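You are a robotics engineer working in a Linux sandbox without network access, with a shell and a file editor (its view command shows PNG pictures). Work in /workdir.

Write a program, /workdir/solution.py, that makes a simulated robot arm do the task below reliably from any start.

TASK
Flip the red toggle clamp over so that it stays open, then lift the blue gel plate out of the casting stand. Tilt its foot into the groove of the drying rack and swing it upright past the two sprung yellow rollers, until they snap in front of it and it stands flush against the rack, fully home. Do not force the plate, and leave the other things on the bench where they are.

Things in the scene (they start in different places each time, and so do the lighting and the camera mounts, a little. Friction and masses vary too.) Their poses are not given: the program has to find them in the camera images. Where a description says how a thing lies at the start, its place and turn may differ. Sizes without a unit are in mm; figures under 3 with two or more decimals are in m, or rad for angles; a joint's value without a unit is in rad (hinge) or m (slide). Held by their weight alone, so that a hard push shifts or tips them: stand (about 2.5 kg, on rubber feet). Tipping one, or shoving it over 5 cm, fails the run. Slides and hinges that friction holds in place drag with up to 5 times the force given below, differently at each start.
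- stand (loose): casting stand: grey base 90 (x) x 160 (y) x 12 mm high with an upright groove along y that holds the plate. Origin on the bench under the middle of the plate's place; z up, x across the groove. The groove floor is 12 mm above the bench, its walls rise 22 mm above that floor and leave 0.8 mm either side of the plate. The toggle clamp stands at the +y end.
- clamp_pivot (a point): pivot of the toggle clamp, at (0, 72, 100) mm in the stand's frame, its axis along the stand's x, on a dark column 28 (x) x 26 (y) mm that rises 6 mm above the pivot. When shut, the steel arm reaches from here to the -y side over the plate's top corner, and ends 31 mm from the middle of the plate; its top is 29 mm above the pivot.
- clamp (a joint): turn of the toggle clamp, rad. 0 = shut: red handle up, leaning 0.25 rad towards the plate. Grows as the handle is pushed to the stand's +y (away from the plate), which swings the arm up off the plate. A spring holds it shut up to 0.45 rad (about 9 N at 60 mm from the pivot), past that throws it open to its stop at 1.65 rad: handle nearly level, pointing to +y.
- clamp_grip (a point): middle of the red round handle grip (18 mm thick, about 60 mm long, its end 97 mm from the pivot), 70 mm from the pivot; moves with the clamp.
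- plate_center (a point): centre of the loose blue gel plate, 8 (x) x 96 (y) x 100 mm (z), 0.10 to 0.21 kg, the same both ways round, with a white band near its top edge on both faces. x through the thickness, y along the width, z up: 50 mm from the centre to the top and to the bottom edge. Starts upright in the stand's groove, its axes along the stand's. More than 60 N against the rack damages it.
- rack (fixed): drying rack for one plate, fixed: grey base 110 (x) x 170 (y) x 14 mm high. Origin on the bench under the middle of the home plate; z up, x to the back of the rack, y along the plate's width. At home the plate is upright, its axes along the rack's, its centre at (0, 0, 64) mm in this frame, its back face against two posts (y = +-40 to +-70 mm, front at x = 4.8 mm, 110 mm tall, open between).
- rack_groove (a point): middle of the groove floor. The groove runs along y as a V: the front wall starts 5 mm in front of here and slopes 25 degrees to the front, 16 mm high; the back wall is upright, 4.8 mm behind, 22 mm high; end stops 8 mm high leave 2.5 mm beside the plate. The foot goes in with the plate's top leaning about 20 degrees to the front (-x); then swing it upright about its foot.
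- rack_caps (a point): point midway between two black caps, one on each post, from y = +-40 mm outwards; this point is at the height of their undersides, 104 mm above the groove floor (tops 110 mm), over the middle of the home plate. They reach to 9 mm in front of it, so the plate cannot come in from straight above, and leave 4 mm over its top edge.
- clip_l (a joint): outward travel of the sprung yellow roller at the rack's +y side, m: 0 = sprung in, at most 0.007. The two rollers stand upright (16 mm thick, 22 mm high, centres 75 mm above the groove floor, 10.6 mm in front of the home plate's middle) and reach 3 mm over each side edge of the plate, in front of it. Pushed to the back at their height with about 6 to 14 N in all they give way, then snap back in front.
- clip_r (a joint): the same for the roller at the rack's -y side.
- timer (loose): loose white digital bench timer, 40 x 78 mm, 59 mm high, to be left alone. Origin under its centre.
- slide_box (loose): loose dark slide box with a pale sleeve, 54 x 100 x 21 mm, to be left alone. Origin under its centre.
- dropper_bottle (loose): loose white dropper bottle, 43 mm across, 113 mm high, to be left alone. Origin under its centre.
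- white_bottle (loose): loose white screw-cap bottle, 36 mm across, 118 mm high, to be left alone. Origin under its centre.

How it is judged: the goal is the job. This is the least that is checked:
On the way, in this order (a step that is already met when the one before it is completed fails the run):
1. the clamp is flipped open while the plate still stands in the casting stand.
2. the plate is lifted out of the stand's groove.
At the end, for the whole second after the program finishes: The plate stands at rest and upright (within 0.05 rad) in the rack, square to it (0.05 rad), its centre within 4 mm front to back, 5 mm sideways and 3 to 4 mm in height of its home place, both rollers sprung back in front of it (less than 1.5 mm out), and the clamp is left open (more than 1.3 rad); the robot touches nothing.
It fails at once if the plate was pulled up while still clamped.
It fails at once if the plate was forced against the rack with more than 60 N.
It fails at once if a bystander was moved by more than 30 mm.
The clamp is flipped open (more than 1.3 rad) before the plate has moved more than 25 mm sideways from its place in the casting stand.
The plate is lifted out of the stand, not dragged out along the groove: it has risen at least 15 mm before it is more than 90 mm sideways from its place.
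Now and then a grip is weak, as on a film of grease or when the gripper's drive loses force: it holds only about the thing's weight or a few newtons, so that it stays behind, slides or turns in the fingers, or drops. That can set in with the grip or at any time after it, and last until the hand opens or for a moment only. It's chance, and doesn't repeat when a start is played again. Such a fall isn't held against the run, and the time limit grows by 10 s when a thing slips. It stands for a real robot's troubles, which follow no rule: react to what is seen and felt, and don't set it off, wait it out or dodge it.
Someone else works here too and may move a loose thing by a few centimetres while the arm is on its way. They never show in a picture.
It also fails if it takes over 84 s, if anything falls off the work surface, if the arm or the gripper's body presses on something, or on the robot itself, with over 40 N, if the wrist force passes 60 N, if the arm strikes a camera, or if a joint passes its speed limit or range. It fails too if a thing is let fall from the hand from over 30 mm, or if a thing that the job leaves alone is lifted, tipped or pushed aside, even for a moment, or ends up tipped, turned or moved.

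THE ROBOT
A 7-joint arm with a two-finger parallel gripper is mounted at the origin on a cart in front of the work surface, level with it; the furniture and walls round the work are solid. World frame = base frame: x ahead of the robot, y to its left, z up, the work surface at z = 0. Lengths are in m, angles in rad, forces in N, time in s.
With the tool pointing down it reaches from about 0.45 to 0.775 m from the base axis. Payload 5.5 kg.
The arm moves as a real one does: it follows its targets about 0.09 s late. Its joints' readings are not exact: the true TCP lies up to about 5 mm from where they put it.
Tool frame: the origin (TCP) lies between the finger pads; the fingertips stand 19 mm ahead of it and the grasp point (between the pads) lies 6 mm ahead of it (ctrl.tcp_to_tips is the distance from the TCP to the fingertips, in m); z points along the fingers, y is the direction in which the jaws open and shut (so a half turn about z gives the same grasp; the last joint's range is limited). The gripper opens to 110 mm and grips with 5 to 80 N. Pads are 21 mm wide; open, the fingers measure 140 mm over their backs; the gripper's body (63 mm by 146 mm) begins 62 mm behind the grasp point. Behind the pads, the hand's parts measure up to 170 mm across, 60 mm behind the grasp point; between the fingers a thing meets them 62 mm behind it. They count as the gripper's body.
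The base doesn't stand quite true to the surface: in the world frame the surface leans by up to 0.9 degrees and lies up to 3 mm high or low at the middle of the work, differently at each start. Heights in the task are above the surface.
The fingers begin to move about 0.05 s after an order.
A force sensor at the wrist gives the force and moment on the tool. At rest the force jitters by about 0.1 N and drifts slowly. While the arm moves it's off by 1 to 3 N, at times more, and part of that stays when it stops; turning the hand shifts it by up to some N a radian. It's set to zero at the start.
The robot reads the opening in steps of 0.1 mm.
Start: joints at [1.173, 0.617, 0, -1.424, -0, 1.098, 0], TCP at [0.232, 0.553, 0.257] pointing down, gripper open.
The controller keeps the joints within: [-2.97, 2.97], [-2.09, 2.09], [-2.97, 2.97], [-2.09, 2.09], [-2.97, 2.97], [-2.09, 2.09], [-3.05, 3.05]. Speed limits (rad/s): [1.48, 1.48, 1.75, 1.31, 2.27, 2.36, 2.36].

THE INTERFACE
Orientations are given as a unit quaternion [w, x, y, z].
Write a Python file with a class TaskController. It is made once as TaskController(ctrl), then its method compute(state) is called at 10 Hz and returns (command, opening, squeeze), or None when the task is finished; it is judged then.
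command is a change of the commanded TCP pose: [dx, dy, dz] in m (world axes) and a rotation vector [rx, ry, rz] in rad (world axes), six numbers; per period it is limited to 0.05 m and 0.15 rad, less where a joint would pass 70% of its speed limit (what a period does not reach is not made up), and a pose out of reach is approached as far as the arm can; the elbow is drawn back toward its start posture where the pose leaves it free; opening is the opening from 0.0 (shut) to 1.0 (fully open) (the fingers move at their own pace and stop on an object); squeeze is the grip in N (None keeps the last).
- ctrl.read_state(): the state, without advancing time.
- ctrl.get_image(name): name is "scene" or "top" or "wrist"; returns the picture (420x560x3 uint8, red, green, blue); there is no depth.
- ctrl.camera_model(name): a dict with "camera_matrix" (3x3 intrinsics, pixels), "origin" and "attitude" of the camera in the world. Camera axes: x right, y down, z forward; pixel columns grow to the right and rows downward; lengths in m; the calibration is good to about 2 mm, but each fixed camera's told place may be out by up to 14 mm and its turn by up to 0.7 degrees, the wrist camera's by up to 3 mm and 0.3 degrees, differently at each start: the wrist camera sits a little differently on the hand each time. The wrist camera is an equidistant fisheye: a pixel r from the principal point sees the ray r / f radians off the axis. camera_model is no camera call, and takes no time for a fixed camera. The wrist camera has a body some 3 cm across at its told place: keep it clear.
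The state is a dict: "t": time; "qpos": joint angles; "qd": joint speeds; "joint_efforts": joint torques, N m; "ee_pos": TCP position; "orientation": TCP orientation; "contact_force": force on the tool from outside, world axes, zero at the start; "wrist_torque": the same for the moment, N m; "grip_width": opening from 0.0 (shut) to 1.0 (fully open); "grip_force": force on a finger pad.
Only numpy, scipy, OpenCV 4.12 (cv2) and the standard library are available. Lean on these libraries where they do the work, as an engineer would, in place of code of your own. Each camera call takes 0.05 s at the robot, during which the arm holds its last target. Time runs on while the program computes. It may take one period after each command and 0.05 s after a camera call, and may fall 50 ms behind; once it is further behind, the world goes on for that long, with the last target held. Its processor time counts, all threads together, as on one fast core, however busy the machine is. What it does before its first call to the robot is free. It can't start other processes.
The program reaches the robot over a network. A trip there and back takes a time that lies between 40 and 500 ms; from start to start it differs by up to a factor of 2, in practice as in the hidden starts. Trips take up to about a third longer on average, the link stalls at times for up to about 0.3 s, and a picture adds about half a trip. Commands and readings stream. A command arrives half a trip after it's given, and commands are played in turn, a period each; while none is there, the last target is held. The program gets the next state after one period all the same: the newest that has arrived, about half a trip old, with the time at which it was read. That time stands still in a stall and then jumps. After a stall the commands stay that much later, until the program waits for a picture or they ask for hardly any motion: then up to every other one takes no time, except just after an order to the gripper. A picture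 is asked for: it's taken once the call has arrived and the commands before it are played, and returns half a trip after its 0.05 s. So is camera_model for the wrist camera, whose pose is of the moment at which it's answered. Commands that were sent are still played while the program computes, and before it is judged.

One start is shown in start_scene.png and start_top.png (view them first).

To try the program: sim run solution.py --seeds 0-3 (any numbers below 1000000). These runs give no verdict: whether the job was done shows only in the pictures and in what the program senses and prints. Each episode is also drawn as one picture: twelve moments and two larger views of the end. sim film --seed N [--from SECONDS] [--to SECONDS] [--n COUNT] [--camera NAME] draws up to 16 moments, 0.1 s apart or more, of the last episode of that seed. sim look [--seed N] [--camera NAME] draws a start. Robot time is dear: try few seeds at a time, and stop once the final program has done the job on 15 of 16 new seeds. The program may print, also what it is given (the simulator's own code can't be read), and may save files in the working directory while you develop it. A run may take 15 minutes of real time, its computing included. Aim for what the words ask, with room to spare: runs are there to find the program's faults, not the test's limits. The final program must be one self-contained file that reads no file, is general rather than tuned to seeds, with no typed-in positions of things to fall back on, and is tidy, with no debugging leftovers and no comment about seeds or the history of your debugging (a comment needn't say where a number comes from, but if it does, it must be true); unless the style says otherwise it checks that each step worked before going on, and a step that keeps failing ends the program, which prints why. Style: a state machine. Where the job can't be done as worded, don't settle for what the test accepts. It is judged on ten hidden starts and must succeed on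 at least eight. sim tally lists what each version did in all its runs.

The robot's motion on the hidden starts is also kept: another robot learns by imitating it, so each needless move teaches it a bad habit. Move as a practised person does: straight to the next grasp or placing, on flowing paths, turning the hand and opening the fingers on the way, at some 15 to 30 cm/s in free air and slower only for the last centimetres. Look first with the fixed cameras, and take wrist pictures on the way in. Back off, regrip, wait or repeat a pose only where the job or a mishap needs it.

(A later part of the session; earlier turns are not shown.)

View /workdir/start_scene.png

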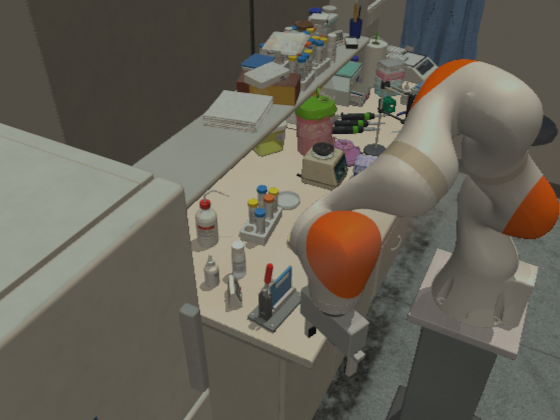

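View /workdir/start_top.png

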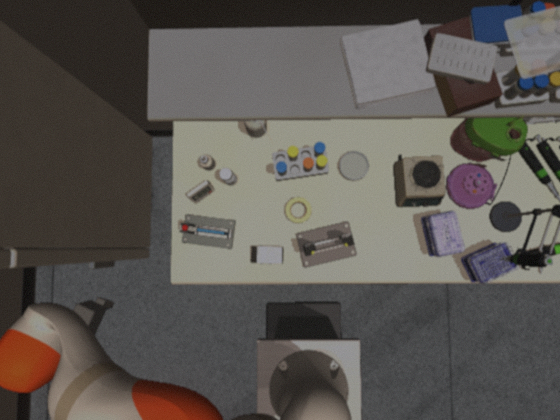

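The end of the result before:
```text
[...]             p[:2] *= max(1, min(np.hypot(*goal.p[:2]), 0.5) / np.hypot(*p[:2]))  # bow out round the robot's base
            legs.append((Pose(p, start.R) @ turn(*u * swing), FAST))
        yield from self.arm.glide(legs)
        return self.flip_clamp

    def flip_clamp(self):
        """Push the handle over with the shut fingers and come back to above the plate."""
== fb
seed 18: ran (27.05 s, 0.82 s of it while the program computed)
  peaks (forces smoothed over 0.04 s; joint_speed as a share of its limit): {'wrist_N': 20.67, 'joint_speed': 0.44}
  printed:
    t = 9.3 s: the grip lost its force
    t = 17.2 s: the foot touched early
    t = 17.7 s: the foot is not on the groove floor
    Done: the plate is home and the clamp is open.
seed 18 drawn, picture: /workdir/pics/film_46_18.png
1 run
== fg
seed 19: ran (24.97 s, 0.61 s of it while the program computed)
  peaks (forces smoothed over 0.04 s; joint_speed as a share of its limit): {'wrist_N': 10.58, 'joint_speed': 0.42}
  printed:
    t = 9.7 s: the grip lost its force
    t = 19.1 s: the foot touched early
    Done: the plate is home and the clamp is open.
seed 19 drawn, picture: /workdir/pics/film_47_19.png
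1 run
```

```bash
cd /workdir && cat solution.py
```

```bash
cd /workdir && sim tally; ls
```

```text
"""Flip the toggle clamp open, lift the gel plate out of the casting stand and seat it in the drying rack.

The top camera gives rough places. The wrist camera then fits outline models of the stand, the rack and the
plate. Poses are in m and rad; shapes and shifts are written in mm.
"""
from collections import Counter
from copy import copy
from functools import cached_property

import cv2
import numpy as np
from scipy.ndimage import convolve1d, map_coordinates
from scipy.optimize import least_squares
from scipy.spatial.transform import Rotation, Slerp

cv2.setNumThreads(1)
MM = 1e-3


# ---------------------------------------------------------------- geometry

class Pose:
    """Rigid transform: `a @ b` composes two poses, `a(points)` maps points."""

    def __init__(self, p=(0.0, 0.0, 0.0), R=np.eye(3)):
        self.p, self.R = np.array(p, float), np.array(R, float)

    @classmethod
    def from_quat(cls, p, wxyz):
        return cls(p, Rotation.from_quat(wxyz, scalar_first=True).as_matrix())

    @classmethod
    def from_twist(cls, v):
        return cls(v[:3], cv2.Rodrigues(np.array(v[3:], float))[0])

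    def twist(self):
        return np.r_[self.p, Rotation.from_matrix(self.R).as_rotvec()]

    def inv(self):
        return Pose(-self.p @ self.R, self.R.T)

    def __matmul__(self, other):
        return Pose(self(other.p), self.R @ other.R)

    def __call__(self, points):
        return np.asarray(points) @ self.R.T + self.p


def shift(x=0.0, y=0.0, z=0.0):
    """Translation given in mm."""
    return Pose(np.array([x, y, z]) * MM)


def turn(x=0.0, y=0.0, z=0.0):
    return Pose.from_twist([0, 0, 0, x, y, z])


def unit(v):
    return v / np.maximum(np.linalg.norm(v, axis=-1, keepdims=True), 1e-12)


# ---------------------------------------------------------------- shapes of the things (sizes in mm)

class Box:
    """Box with rounded edges. `look` names the picture channel in which it stands out; None only hides things."""

    def __init__(self, xs, ys, zs, look=None, radius=0.0, weight=1.0, frame=Pose()):
        lo, hi = np.sort(np.array([xs, ys, zs], float), axis=1).T * MM
        self.pose = frame @ Pose((lo + hi) / 2)
        self.half, self.radius, self.look, self.weight = (hi - lo) / 2, radius * MM, look, weight

    def outline(self, eye):
        """Points on the silhouette seen from `eye`, with the tangent and the outward normal at each."""
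        eye, core = self.pose.inv()(eye), np.maximum(self.half - self.radius, 0)
        corners, tangents = [np.empty((0, 3))], [np.empty((0, 3))]
        for a, b, c in ((0, 1, 2), (1, 2, 0), (2, 0, 1)):
            count = int(np.clip(core[a] / (1.5 * MM), 6, 28))
            for sb, sc in ((1, 1), (1, -1), (-1, 1), (-1, -1)):
                if core[a] > 2 * MM and (sb * eye[b] > core[b]) != (sc * eye[c] > core[c]):
                    edge = np.empty((count, 3))
                    edge[:, a], edge[:, b], edge[:, c] = (2 * np.arange(count) + 1) / count - 1, sb, sc
                    corners.append(edge)
                    tangents.append(np.eye(3)[[a] * count])
        corners, tangents = np.vstack(corners), np.vstack(tangents)
        normals = unit(np.cross(corners * core - eye, tangents))
        normals *= np.sign(np.sum(normals * corners, 1))[:, None]
        return self.pose(corners * core + self.radius * normals), tangents @ self.pose.R.T, normals @ self.pose.R.T

    def moved(self, pose):
        box = copy(self)
        box.pose = pose @ self.pose
        return box

    def skeleton(self):
        """Points along all the edges."""
        grid = np.stack(np.meshgrid(*[np.linspace(-1, 1, 5)] * 3), -1).reshape(-1, 3)
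        return self.pose(grid[np.sum(np.abs(grid) == 1, 1) >= 2] * self.half)

    def hides(self, eye, points, margin):
        """Whether the box, grown by `margin`, lies between the eye and each point."""
        to_box = self.pose.inv()
        eye = to_box(eye)
        ray = to_box(points) - eye + 1e-12
        a, b = (-self.half - margin - eye) / ray, (self.half + margin - eye) / ray
        near, far = np.minimum(a, b).max(1), np.maximum(a, b).min(1)
        return (near < far) & (near < 1) & (far > 0)


class Screw:
    """Bright round screw head on a base."""
    look, weight = 'bright', 1.5

    def __init__(self, x, y, z, radius):
        angles = np.arange(14) * 2 * np.pi / 14
        self.normals = np.c_[np.cos(angles), np.sin(angles), 0 * angles]
        self.points = (np.array([x, y, z]) + radius * self.normals) * MM

    def outline(self, eye):
        return self.points, np.cross(self.normals, [0, 0, 1]), self.normals

    def hides(self, eye, points, margin):
        return np.zeros(len(points), bool)


BASE_PARTS = 5  # the shapes of the stand and the rack begin with the base and its four screws


def base_shape(width, length, height, mid_y, screw_x, screw_y, screw_radius):
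    x, y = width / 2, length / 2
    screws = [Screw(sx * screw_x, mid_y + sy * screw_y, height + 1.6, screw_radius)
              for sx in (-1, 1) for sy in (-1, 1)]
    return [Box((-x, x), (mid_y - y, mid_y + y), (0, height), 'dark', 3.4, 0.3)] + screws


def plate_shape(frame=Pose()):
    """The plate, and a box round its white band, behind which the blue outline is not to be trusted."""
    return [Box((-3.9, 3.9), (-48, 48), (-50, 50), 'blue', 1.2, frame=frame),
            Box((-9, 9), (-38, 38), (24, 43), frame=frame)]


def clamp_frame(angle):
    return shift(0, 72, 100) @ turn(x=-angle)


def handle_frame(angle):
    return clamp_frame(angle - 0.25)


def stand_shape(clamp_angle):
    return base_shape(90, 160, 12, 17.4, 34, 68, 4.5) + [
        Box((-14, 14), (59, 85), (12, 106), 'dark', 2, 0.7),                          # column
        Box((-12, 12), (-58, 54), (12, 36)),                                          # groove
        Box((-9, 9), (-43, 9), (0, 33), frame=clamp_frame(clamp_angle)),              # clamp arm
        Box((-9, 9), (-9, 9), (37, 97), 'red', 9, frame=handle_frame(clamp_angle))]   # handle


def rack_shape():
    parts = base_shape(110, 170, 14, 0, 42, 74, 5.6) + [
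        Box((-18, -11), (-54, 54), (14, 31)),                                         # front wall
        Box((4.8, 12), (-54, 54), (14, 36))]                                          # back wall
    for s in (-1, 1):
        parts += [Box((4.8, 16.8), (40 * s, 70 * s), (14, 123)),                      # post
                  Box((-9, 16.8), (40 * s, 70 * s), (118, 124), 'dark', 2.2),         # cap
                  Box((-19, 15), (53.6 * s, 74 * s), (73, 105), 'dark', 3, 0.5),      # roller housing
                  Box((-18.6, -2.6), (45 * s, 61 * s), (78, 100))]                    # roller
    return parts


def pad_shape(gap):
    """The finger pads in the tool frame, `gap` mm apart."""
    return [Box((-10.5, 10.5), (s * gap / 2, s * (gap / 2 + 3)), (-7, 19), 'dark') for s in (-1, 1)]


def hand_shape(gap, tool=Pose()):
    """What of the hand blocks the wrist camera's view."""
    return [Box((-33, 60), (-90, 90), (-110, -65), frame=tool)] + [
        Box((-12, 12), (s * gap / 2, s * (gap / 2 + 17)), (-66, 20), frame=tool) for s in (-1, 1)]


# ---------------------------------------------------------------- vision

# How far a fit may move a thing from its first guess, along (m) and about (rad) its own axes.
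ON_BENCH = np.array([5 * MM, 5 * MM, 5 * MM, 0.01, 0.01, 0.05])
IN_STAND = np.array([0.7 * MM, 0.2 * MM, 0.2 * MM, 0.001, 0.005, 0.005])
IN_HAND = np.array([0.5 * MM, 2 * MM, 4 * MM, 0.03, 0.006, 0.006])
IN_RACK = np.array([3 * MM, 1.5 * MM, 0.5 * MM, 0.005, 0.05, 0.05])


def edge_directions(log_picture, blur):
    """Gradient field in which every clear edge counts the same, faint or strong."""
    slope = np.dstack([cv2.Sobel(log_picture, cv2.CV_32F, 1, 0), cv2.Sobel(log_picture, cv2.CV_32F, 0, 1)])
    return cv2.GaussianBlur(slope / (cv2.magnitude(*cv2.split(slope))[..., None] + 0.25), (0, 0), blur)


class View:
    """A picture with its camera. Each look is a channel: a brightness or a colour difference."""

    def __init__(self, image, matrix, camera, fisheye):
        self.image, self.camera, self.fisheye = image, camera, fisheye
        self.focal, self.centre = matrix[0, 0], matrix[:2, 2]
        r, g, b = cv2.split(cv2.GaussianBlur(image.astype(np.float32), (0, 0), 0.6))
        grey = (r + g + b) / 3 + 12
        self.channels = {'bright': grey, 'dark': -grey, 'blue': b - r, 'red': r - g, 'yellow': g - b}

    def project(self, points):
        c = (points - self.camera.p) @ self.camera.R
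        if self.fisheye:
            off_axis = np.hypot(c[..., 0], c[..., 1]) + 1e-12
            scale = np.arctan2(off_axis, c[..., 2]) / off_axis
        else:
            scale = 1 / c[..., 2]
        return self.centre + self.focal * c[..., :2] * scale[..., None]

    def sample(self, look, pixels):
        return map_coordinates(self.channels[look], [pixels[..., 1], pixels[..., 0]], order=1, mode='nearest')

    def contains(self, pixels, border=3):
        return np.all((pixels > border) & (pixels < np.array(self.image.shape[1::-1]) - 1 - border), axis=-1)

    def outline(self, shape, pose, blockers):
        """What can be seen of a shape's outline: points (in its frame), outward pixel directions, looks, weights."""
        eye = pose.inv()(self.camera.p)
        drawn = [(i, *part.outline(eye)) for i, part in enumerate(shape) if part.look]
        owner = np.concatenate([np.full(len(d[1]), d[0]) for d in drawn])
        points, tangents, normals = (np.vstack([d[k] for d in drawn]) for k in (1, 2, 3))
        pixels = self.project(pose(points))
        along, out = (self.project(pose(points + 0.1 * MM * v)) - pixels for v in (tangents, normals))
        across = unit(along)[:, ::-1] * [1, -1]
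        across *= np.sign(np.sum(across * out, 1))[:, None]
        seen = self.contains(pixels)
        for i, part in enumerate(shape):
            seen &= (owner == i) | ~part.hides(eye, points + 1.5 * MM * normals, 0.5 * MM)
        for part in blockers:
            seen &= ~part.hides(self.camera.p, pose(points), 0.5 * MM)
        parts = [shape[i] for i in owner[seen]]
        return points[seen], across[seen], np.array([p.look for p in parts]), np.array([p.weight for p in parts])

    def find_edges(self, looks, pixels, across, reach):
        """Offset along `across`, within `reach` pixels, at which each look falls off, and how clearly it does."""
        steps = np.arange(-reach - 1.0, reach + 1.1, 0.5)
        lines = pixels[:, None] + across[:, None] * steps[:, None]
        profile = np.zeros(lines.shape[:2])
        for look in set(looks):
            profile[looks == look] = self.sample(look, lines[looks == look])
        profile /= self.sample('bright', lines).mean(1, keepdims=True)
        fall = profile[:, :-2] - profile[:, 2:]
        steps, mid = steps[2:-2], fall[:, 1:-1]
        peak = (mid >= fall[:, :-2]) & (mid > fall[:, 2:]) & (mid > 0.025)
        merit = peak * np.sqrt(np.clip(mid, 0, 0.4)) * np.exp(-(steps / reach) ** 2)
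        k, rows = merit.argmax(1), np.arange(len(pixels))
        a, b, c = fall[rows, k], fall[rows, k + 1], fall[rows, k + 2]
        offset = steps[k] + 0.25 * (c - a) / np.maximum(2 * b - a - c, 1e-6)
        return offset, peak[rows, k] * np.clip(b / 0.08, 0, 1)

    def fit(self, shape, guess, spread, blockers=(), reaches=(6, 4, 2.5, 2)):
        """Move a shape onto the picture's edges, looking for them within ever fewer pixels.

        `spread` is how far it may plausibly be from `guess` along and about its own axes.
        Returns the pose and the share of its outline that was found there.
        """
        x, found = np.zeros(6), 0.0
        for reach in reaches:
            pose = guess @ Pose.from_twist(x * spread)
            points, across, looks, weights = self.outline(shape, pose, blockers)
            if len(points) < 12:
                return pose, 0.0
            pixels = self.project(pose(points))
            offset, clarity = self.find_edges(looks, pixels, across, reach)
            target = pixels + across * offset[:, None]

            def misses(x):
                moved = (guess @ Pose.from_twist(x * spread))(points)
                return np.sum((self.project(moved) - target) * across, 1)

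            def residuals(x):
                miss, soft = misses(x), reach / 4
                cauchy = np.sign(miss) * soft * np.sqrt(np.log1p((miss / soft) ** 2))
                return np.r_[cauchy * np.sqrt(weights * clarity), x]

            x = least_squares(residuals, x, method='lm', ftol=1e-3, max_nfev=60).x
            found = np.average((np.abs(misses(x)) < 0.8) & (clarity > 0), weights=weights)
        return guess @ Pose.from_twist(x * spread), found

    @cached_property
    def slope(self):
        return edge_directions(cv2.log(self.channels['bright']), 2.0)

    def match_nearby(self, shape, pose, blockers):
        """Of a grid of poses round `pose`, the one whose outline lies best on the picture's bright-dark edges."""
        points, across, looks, weights = self.outline(shape, pose, blockers)
        sign = weights * ((looks == 'dark') * 1.0 - (looks == 'bright'))
        if np.count_nonzero(sign) < 24:
            return pose
        points, across = points[sign != 0][::2], (across * sign[:, None])[sign != 0][::2]
        steps = np.eye(6)[[0, 1, 2, 5]] * np.array([2 * MM, 2 * MM, 3 * MM, 0.025])[:, None]
        grid = np.mgrid[-4:5, -4:5, -3:4, -3:4].reshape(4, -1).T
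        pixels = self.project(pose(points))
        shifts = np.array([self.project((pose @ Pose.from_twist(s))(points)) - pixels for s in steps])
        maps = pixels.astype(np.float32) + np.einsum('gs,spk->gpk', grid.astype(np.float32), shifts.astype(np.float32))
        scores = np.einsum('gpk,pk->g', cv2.remap(self.slope, maps, None, cv2.INTER_NEAREST), across)
        return pose @ Pose.from_twist(grid[scores.argmax()] @ steps)

    def search_base(self, shape, middle, reach, yaws, cell):
        """Likely poses of a thing's base, best first, from a bird's-eye map of the bench round `middle`."""
        base = shape[0]
        height = base.pose.p[2] + base.half[2] - 2 * MM
        k = int(np.hypot(*base.half[:2]) / cell) + 3
        nx, ny = (np.asarray(reach) / cell).astype(int) + k
        xs, ys = middle[0] + cell * np.arange(-nx, nx + 1), middle[1] + cell * np.arange(-ny, ny + 1)
        grid = np.stack(np.broadcast_arrays(xs[None], ys[:, None], middle[2] + height), -1)
        ground = cv2.remap(cv2.log(self.channels['bright']), self.project(grid).astype(np.float32), None,
                           cv2.INTER_LINEAR, borderMode=cv2.BORDER_REPLICATE)
        slope = edge_directions(ground, 1.0)
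        hx, hy = base.half[:2]
        u = np.linspace(-1, 1, 60)[:, None]
        rim = np.vstack([np.c_[s * hx + 0 * u, hy * u] for s in (-1, 1)]
                        + [np.c_[hx * u, s * hy + 0 * u] for s in (-1, 1)])
        outward = np.repeat([[-1, 0], [1, 0], [0, -1], [0, 1]], len(u), axis=0)
< truncated lines 319-660 >
..., start.R) @ turn(*u * swing), FAST))
        yield from self.arm.glide(legs)
        return self.flip_clamp

    def flip_clamp(self):
        """Push the handle over with the shut fingers and come back to above the plate."""
        arm = self.arm
        view = arm.look()
        arm.calibrate_camera(view)
        stand = locate(view, stand_shape(0) + plate_shape(shift(z=62)), self.stand, arm.shape())
        if stand is None:
            yield from arm.glide([(shift(z=25) @ arm.target, NEAR)])
            return self.retry(self.flip_clamp, 'the wrist camera does not find the stand')
        self.stand, rest, resisted = stand, arm.force, False
        if clamp_is_open(view, stand):
            yield from arm.glide([(self.above(stand @ shift(z=62)), 0.15, 40)])
            return self.check_clamp

        def went_wrong():
            nonlocal resisted
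            force, y = (arm.force - rest) @ stand.R, stand.inv()(arm.pose.p)[1]
            resisted |= y > 25 * MM and force[1] < -2.5
            return np.linalg.norm(force) > 28 or (y > 70 * MM and not resisted)

        if (yield from arm.glide([(stand @ shift(0, 8, 191) @ self.down, 0.15, 0),
                                  (stand @ shift(0, 93, 191) @ self.down, 0.08),
                                  (stand @ shift(0, 50, 191) @ self.down, 0.18, 40),
                                  (self.above(stand @ shift(z=62)), 0.18)], stop=went_wrong)):
            return self.check_clamp
        yield from self.rise_over_stand()
        return self.retry(self.flip_clamp, 'the handle did not give way as it should')

    def rise_over_stand(self):
        over = self.stand @ shift(0, 5, 240) @ self.down
        up = Pose([*self.arm.target.p[:2], over.p[2]], self.arm.target.R)
        yield from self.arm.glide([(up, 0.15), (over, 0.15, FULL_GAP)])

    def above(self, plate):
        return plate @ grasp_pose(self.slant) @ shift(z=-60)

    def check_clamp(self):
        """From above the plate: see that the clamp is open and where exactly the plate stands."""
        arm = self.arm
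        view = arm.look()
        stand = locate(view, stand_shape(1.65) + [Box((-4, 4), (-48, 48), (12, 112))], self.stand, arm.shape())
        if stand is None:
            yield from arm.glide([(shift(z=15) @ arm.target, NEAR)])
            return self.retry(self.check_clamp, 'the wrist camera does not find the stand')
        if not (self.clamp_open or clamp_is_open(view, stand)):
            yield from self.rise_over_stand()
            return self.retry(self.flip_clamp, 'the clamp is not seen open')
        self.stand, self.clamp_open = stand, True
        poses = [stand @ shift(z=12) @ turn(y=lean) @ FOOT.inv() for lean in (0, -0.035, 0.035, -0.07, 0.07)]
        self.plate = find_plate(view, poses, IN_STAND, arm.shape() + placed(stand_shape(1.65), stand))
        if self.plate is None:
            raise GiveUp('the plate is not in the stand, and a fallen plate cannot be picked up')
        self.plate = Pose(self.plate.p, stand.R)
        return self.grasp

    def grasp(self):
        """Slide the fingers down over the plate and grip it."""
        arm, grasp = self.arm, self.plate @ grasp_pose(self.slant)
        rest = arm.force
        if ((yield from arm.glide([(grasp @ shift(z=-12), 0.12), (grasp, 0.07)], ease=0.4,
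                                  stop=lambda: np.linalg.norm(arm.force - rest) > 12))
                and (yield from arm.grip(FIRM))):
            self.held = grasp.inv() @ self.plate @ FOOT
            return self.carry
        return self.retry(self.back_to_stand, 'the fingers did not get hold of the plate')

    def carry(self):
        """Lift the plate straight out and carry it over the clamp and the posts to the front of the rack."""
        arm, rack = self.arm, self.rack
        foot, over = arm.target @ self.held, rack @ shift(-48, 0, 168)
        way = over.p - foot.p
        past_clamp = way @ self.stand.R[:, 1] > 0
        crest = foot @ shift(z=168) if past_clamp else Pose(foot.p + way * [0.3, 0.3, 1], foot.R)
        rest = arm.force

        def lifted():
            return np.linalg.norm((arm.target @ self.held).p - foot.p) / MM

        def caught():
            return np.linalg.norm(arm.force - rest) > 25

        def in_trouble():
            return caught() or not (arm.holds_firmly() if lifted() < 45 else arm.holds_plate())

        if (yield from arm.glide([(foot @ shift(z=25), NEAR), (foot @ shift(z=80), FAST), (crest, FAST), (over, FAST),
                                  (rack @ VIEWPOINT, 0.2)], self.held, stop=in_trouble)):
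            return self.aim
        if caught():
            raise GiveUp('the plate caught on something on the way')
        just_lifted = lifted() < 50
        over_stand = np.linalg.norm((arm.pose @ self.held).p[:2] - foot.p[:2]) < 15 * MM
        yield from arm.brake()
        if not over_stand:
            raise GiveUp(DROPPED)
        if just_lifted:
            return self.retry(self.put_back, 'the grip lost its force')
        return self.retry(self.back_to_stand, 'the plate slipped out of the fingers over the stand')

    def put_back(self):
        """Lower the weakly held plate into the stand again and take a fresh grip."""
        arm, grasp = self.arm, self.plate @ grasp_pose(self.slant)
        arm.squeeze = LIGHT
        yield from arm.wait_until(arm.has_arrived, 12)
        yield from arm.wait_until(lambda: not arm.holds_plate(), 2)  # the fingers may just have left its top edge
        if (yield from arm.glide([(grasp, 0.06)], stop=lambda: not arm.holds_plate(), ease=0.3)):
            yield from arm.release(24)
            if (yield from arm.grip(FIRM)):
                return self.carry
        return self.back_to_stand

    def back_to_stand(self):
        """Open the hand and bring it above the plate's place again."""
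        arm, above = self.arm, self.above(self.plate)
        yield from arm.release(40)
        if arm.target.p[2] > above.p[2]:
            yield from arm.glide([(Pose([*above.p[:2], arm.target.p[2]], above.R), 0.15), (above, 0.15)])
        else:
            yield from arm.glide([(above, NEAR)])
        return self.check_clamp

    @property
    def held_plate(self):
        return self.arm.pose @ self.held @ FOOT.inv()

    def see_held_plate(self, view, blockers):
        """Measure how the plate sits in the fingers, where it may have slid or turned. Returns whether it was seen."""
        arm, plate = self.arm, self.held_plate
        pinch = Pose(plate.inv()((arm.pose @ PINCH).p))
        slips = [(0, 0)] + [(z, a) for z in range(-36, 13, 4) for a in np.arange(-6, 7) * 0.04]
        seen = find_plate(view, [plate @ pinch @ turn(x=a) @ pinch.inv() @ shift(z=z) for z, a in slips],
                          IN_HAND, arm.shape()[:1] + blockers)
        if seen is None:
            return False
        _, y, z, roll, _, _ = (plate.inv() @ seen).twist()  # the pads fix the other three
        self.held = arm.pose.inv() @ plate @ Pose([0, y, z]) @ turn(x=roll) @ FOOT
        return True

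    def aim(self):
        """Measure the rack and the held plate, then tilt the foot into the mouth of the groove."""
        arm = self.arm
        view = arm.look()
        if not arm.holds_plate():
            raise GiveUp(DROPPED)
        seen = self.see_held_plate(view, [])
        rack = locate(view, rack_shape(), self.rack, arm.shape() + plate_shape(self.held_plate))
        if rack is None or not seen:
            yield from arm.glide([(shift(z=20) @ arm.target, NEAR)])
            return self.retry(self.aim, 'the wrist camera does not find both the rack and the held plate')
        self.rack = rack
        leans = LEAN - np.radians(np.arange(7))
        self.lean = max(leans, key=lambda a: min(elbow_room(rack @ in_groove(a, 25) @ self.held.inv()), 0))
        rest = arm.force
        if (yield from arm.glide([(rack @ shift(x=-4) @ in_groove(self.lean, 30), NEAR),
                                  (rack @ in_groove(self.lean, ENTRY), 0.05)], self.held,
                                 stop=lambda: not arm.holds_plate() or np.linalg.norm(arm.force - rest) > 15)):
            return self.set_down
        if not arm.holds_plate():
            return self.retry(self.withdraw, 'the plate slipped out of the fingers at the rack')
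        yield from arm.glide([(rack @ VIEWPOINT, NEAR)], self.held)
        return self.retry(self.aim, 'the plate met something above the groove')

    @property
    def seat(self):
        """Where the leaning plate's foot rests on the groove floor."""
        return self.rack @ in_groove(self.lean)

    def look_at_foot(self):
        """Measure the held plate and the rack from close by.

        Returns the foot's height over its seat in mm, and whether it is in line with the gap between the end stops.
        """
        view = self.arm.look()
        self.see_held_plate(view, placed(rack_shape(), self.rack))
        self.refit_rack(view, self.held_plate)
        _, sideways, height, roll, _, _ = (self.seat.inv() @ self.arm.pose @ self.held).twist()
        return height / MM, abs(sideways) < 3 * MM and abs(roll) < 0.04

    def refit_rack(self, view, plate):
        rack, found = view.fit(rack_shape(), self.rack, ON_BENCH, self.arm.shape() + plate_shape(plate))
        if found > 0.55:
            self.rack = rack

    def set_down(self):
        """After a last look, lower the foot to the groove floor. A light grip lets the plate yield to the floor."""
        arm = self.arm
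        start, in_line = self.look_at_foot()
        if not arm.holds_plate():
            return self.retry(self.withdraw, 'the plate slipped out of the fingers at the rack')
        if start < ENTRY - 4 and not in_line:
            return self.retry(self.regrip, 'the plate has slid down onto the edge of the groove')
        seat, first_touch, self.rest = self.seat, None, arm.force

        def height(hand):
            return (seat.inv() @ hand @ self.held).p[2] / MM

        def landed():
            nonlocal first_touch
            if height(arm.target) < ENTRY - 2:
                arm.squeeze = LIGHT
            support = (arm.force - self.rest) @ seat.R[:, 2]
            if support > 1.8 and first_touch is None:
                first_touch = height(arm.pose)
            return support > (5 if height(arm.pose) > 3 else 1.8) or not arm.holds_plate()

        untouched = yield from arm.glide([(seat @ shift(z=min(start, ENTRY - 2)), 0.025),
                                          (seat @ shift(z=min(start, 2)), 0.02), (seat @ shift(z=-8), 0.007)],
                                         self.held, stop=landed, ease=0.2)
        if not arm.holds_plate():
            return self.retry(self.withdraw, 'the plate slipped out of the fingers at the rack')
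        if untouched:
            return self.retry(self.regrip, 'the groove floor was not felt')
        if first_touch > 3:
            return self.retry(self.check_foot, 'the foot touched early')
        return self.swing

    def check_foot(self):
        """After an early touch: has the plate slid down to the floor, or has it landed on the groove's edge?"""
        yield from self.arm.wait_until(self.arm.has_arrived, 3)
        height, in_line = self.look_at_foot()
        if in_line and height < 4:
            return self.swing
        return self.retry(self.regrip, 'the foot is not on the groove floor')

    def swing(self):
        """Swing the plate upright about its foot, past the rollers and up to the posts."""
        arm, rack, start = self.arm, self.rack, self.arm.target
        self.held = start.inv() @ self.seat  # the floor has pushed the plate a little way up in the fingers

        def jammed():
            return np.linalg.norm((arm.force - self.rest)[:2]) > 26 or not 6 < arm.gap < 11

        def watch():
            if np.linalg.norm(arm.target.p - start.p) > 5 * MM:  # by now the foot no longer presses on the floor
                arm.squeeze = MILD
            return jammed()

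        if (yield from arm.glide([(rack @ shift(z=1.2) @ in_groove(self.lean - 0.02), 0.03),
                                  (rack @ shift(z=1.6) @ in_groove(0.05), 0.05),
                                  (rack @ shift(0.6, 0, 1.6) @ in_groove(0), 0.02)], self.held, stop=watch, ease=0.3)):
            yield from arm.wait_until(arm.has_arrived, 5)
            if not jammed():
                return self.withdraw
        self.report('the plate did not swing home')
        if arm.gap < 6:
            return self.withdraw
        yield from arm.glide([(rack @ shift(z=0.5) @ in_groove(self.lean), 0.05)], self.held, ease=0.3)
        return self.regrip

    def regrip(self):
        """Grip the plate that leans in the groove afresh, at full depth, and draw it back to the groove's mouth."""
        arm = self.arm
        yield from arm.release(max(arm.gap_order, 24))
        foot = arm.target @ self.held
        lost = ((self.held.inv() @ PINCH).p - (FOOT.inv() @ grasp_pose(self.slant) @ PINCH).p)[2]
        if lost > 4 * MM:
            yield from arm.glide([(foot @ Pose([0, 0, -lost]), 0.05)], self.held, ease=0.3)
            self.held = arm.target.inv() @ foot
        if not (yield from arm.grip(MILD)):
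            return self.retry(self.withdraw, 'the fingers did not get hold of the plate in the rack')
        foot = self.rack.inv() @ foot
        sideways, height, roll = foot.p[1] / MM, foot.p[2] / MM - 14, np.arcsin(-foot.R[1, 2])
        yield from arm.glide([(self.rack @ shift(y=sideways) @ in_groove(self.lean, back) @ turn(x=roll), 0.04)
                              for back in (max(height, 2), ENTRY + 3)], self.held, ease=0.3)
        return self.set_down

    def withdraw(self):
        """Let go, draw the hand back and see whether the plate is home."""
        arm = self.arm
        if arm.gap > 6:
            yield from arm.release(30)
        yield from arm.glide([(arm.target @ shift(z=-62), 0.15, 30)])
        view = arm.look()
        self.refit_rack(view, self.rack @ in_groove(0) @ FOOT.inv())
        poses = [self.rack @ in_groove(lean) @ turn(z=yaw) @ FOOT.inv()
                 for lean in np.arange(0, 0.7, 0.03) for yaw in (0, -0.06, 0.06)]
        plate = find_plate(view, poses, IN_RACK, arm.shape() + placed(rack_shape(), self.rack))
        if plate is None:
            raise GiveUp('the plate is not in the rack, and a fallen plate cannot be picked up')
        top_corners = (self.rack.inv() @ plate)(np.array([[0, -48, 50], [0, 48, 50]]) * MM)
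        if top_corners[:, 0].min() > -2.5 * MM:
            return None
        self.report('the plate is in the rack but not home')
        lean = np.clip(np.arcsin(-top_corners[:, 0].mean() / (100 * MM)), 0, self.lean)
        grasp = self.rack @ in_groove(lean) @ FOOT.inv() @ grasp_pose(self.slant)
        self.held = grasp_pose(self.slant).inv() @ FOOT
        yield from arm.glide([(grasp @ shift(z=-60), NEAR, 75), (grasp, 0.07)])
        return self.regrip
```

```text
version 1, dev/p0.py: 1 runs, on seeds 0; peak wrist force 0 N, highest fall 0 mm, largest shift of a thing to be left alone 0 mm
version 2, dev/p1.py: 1 runs, on seeds 0; peak wrist force 4 N, highest fall 0 mm, largest shift of a thing to be left alone 0 mm
version 3, dev/p2.py: 12 runs, on seeds 0-11; peak wrist force 0 N, highest fall 0 mm, largest shift of a thing to be left alone 0 mm
version 4, dev/run.py: 20 runs, on seeds 0-17; peak wrist force 46 N, highest fall 0 mm, largest shift of a thing to be left alone 0 mm
version 5, dev/fa.py: 1 runs, on seeds 13; peak wrist force 14 N, highest fall 0 mm, largest shift of a thing to be left alone 0 mm
version 6, dev/fb.py: 3 runs, on seeds 14,18; peak wrist force 39 N, highest fall 1 mm, largest shift of a thing to be left alone 0 mm
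version 7, dev/fc.py: 2 runs, on seeds 16; peak wrist force 60 N, highest fall 0 mm, largest shift of a thing to be left alone 0 mm
version 8, dev/ff.py: 1 runs, on seeds 2; peak wrist force 11 N, highest fall 0 mm, largest shift of a thing to be left alone 0 mm
version 9, dev/fe.py: 1 runs, on seeds 15; peak wrist force 13 N, highest fall 4 mm, largest shift of a thing to be left alone 0 mm
version 10, dev/fd.py: 4 runs, on seeds 20-23; peak wrist force 12 N, highest fall 122 mm, largest shift of a thing to be left alone 0 mm
version 11, dev/fg.py: 1 runs, on seeds 19; peak wrist force 11 N, highest fall 0 mm, largest shift of a thing to be left alone 0 mm
The program as it stands hasn't run.
data
dev
m.png
m2.png
pics
solution.py
start_scene.png
start_top.png
```

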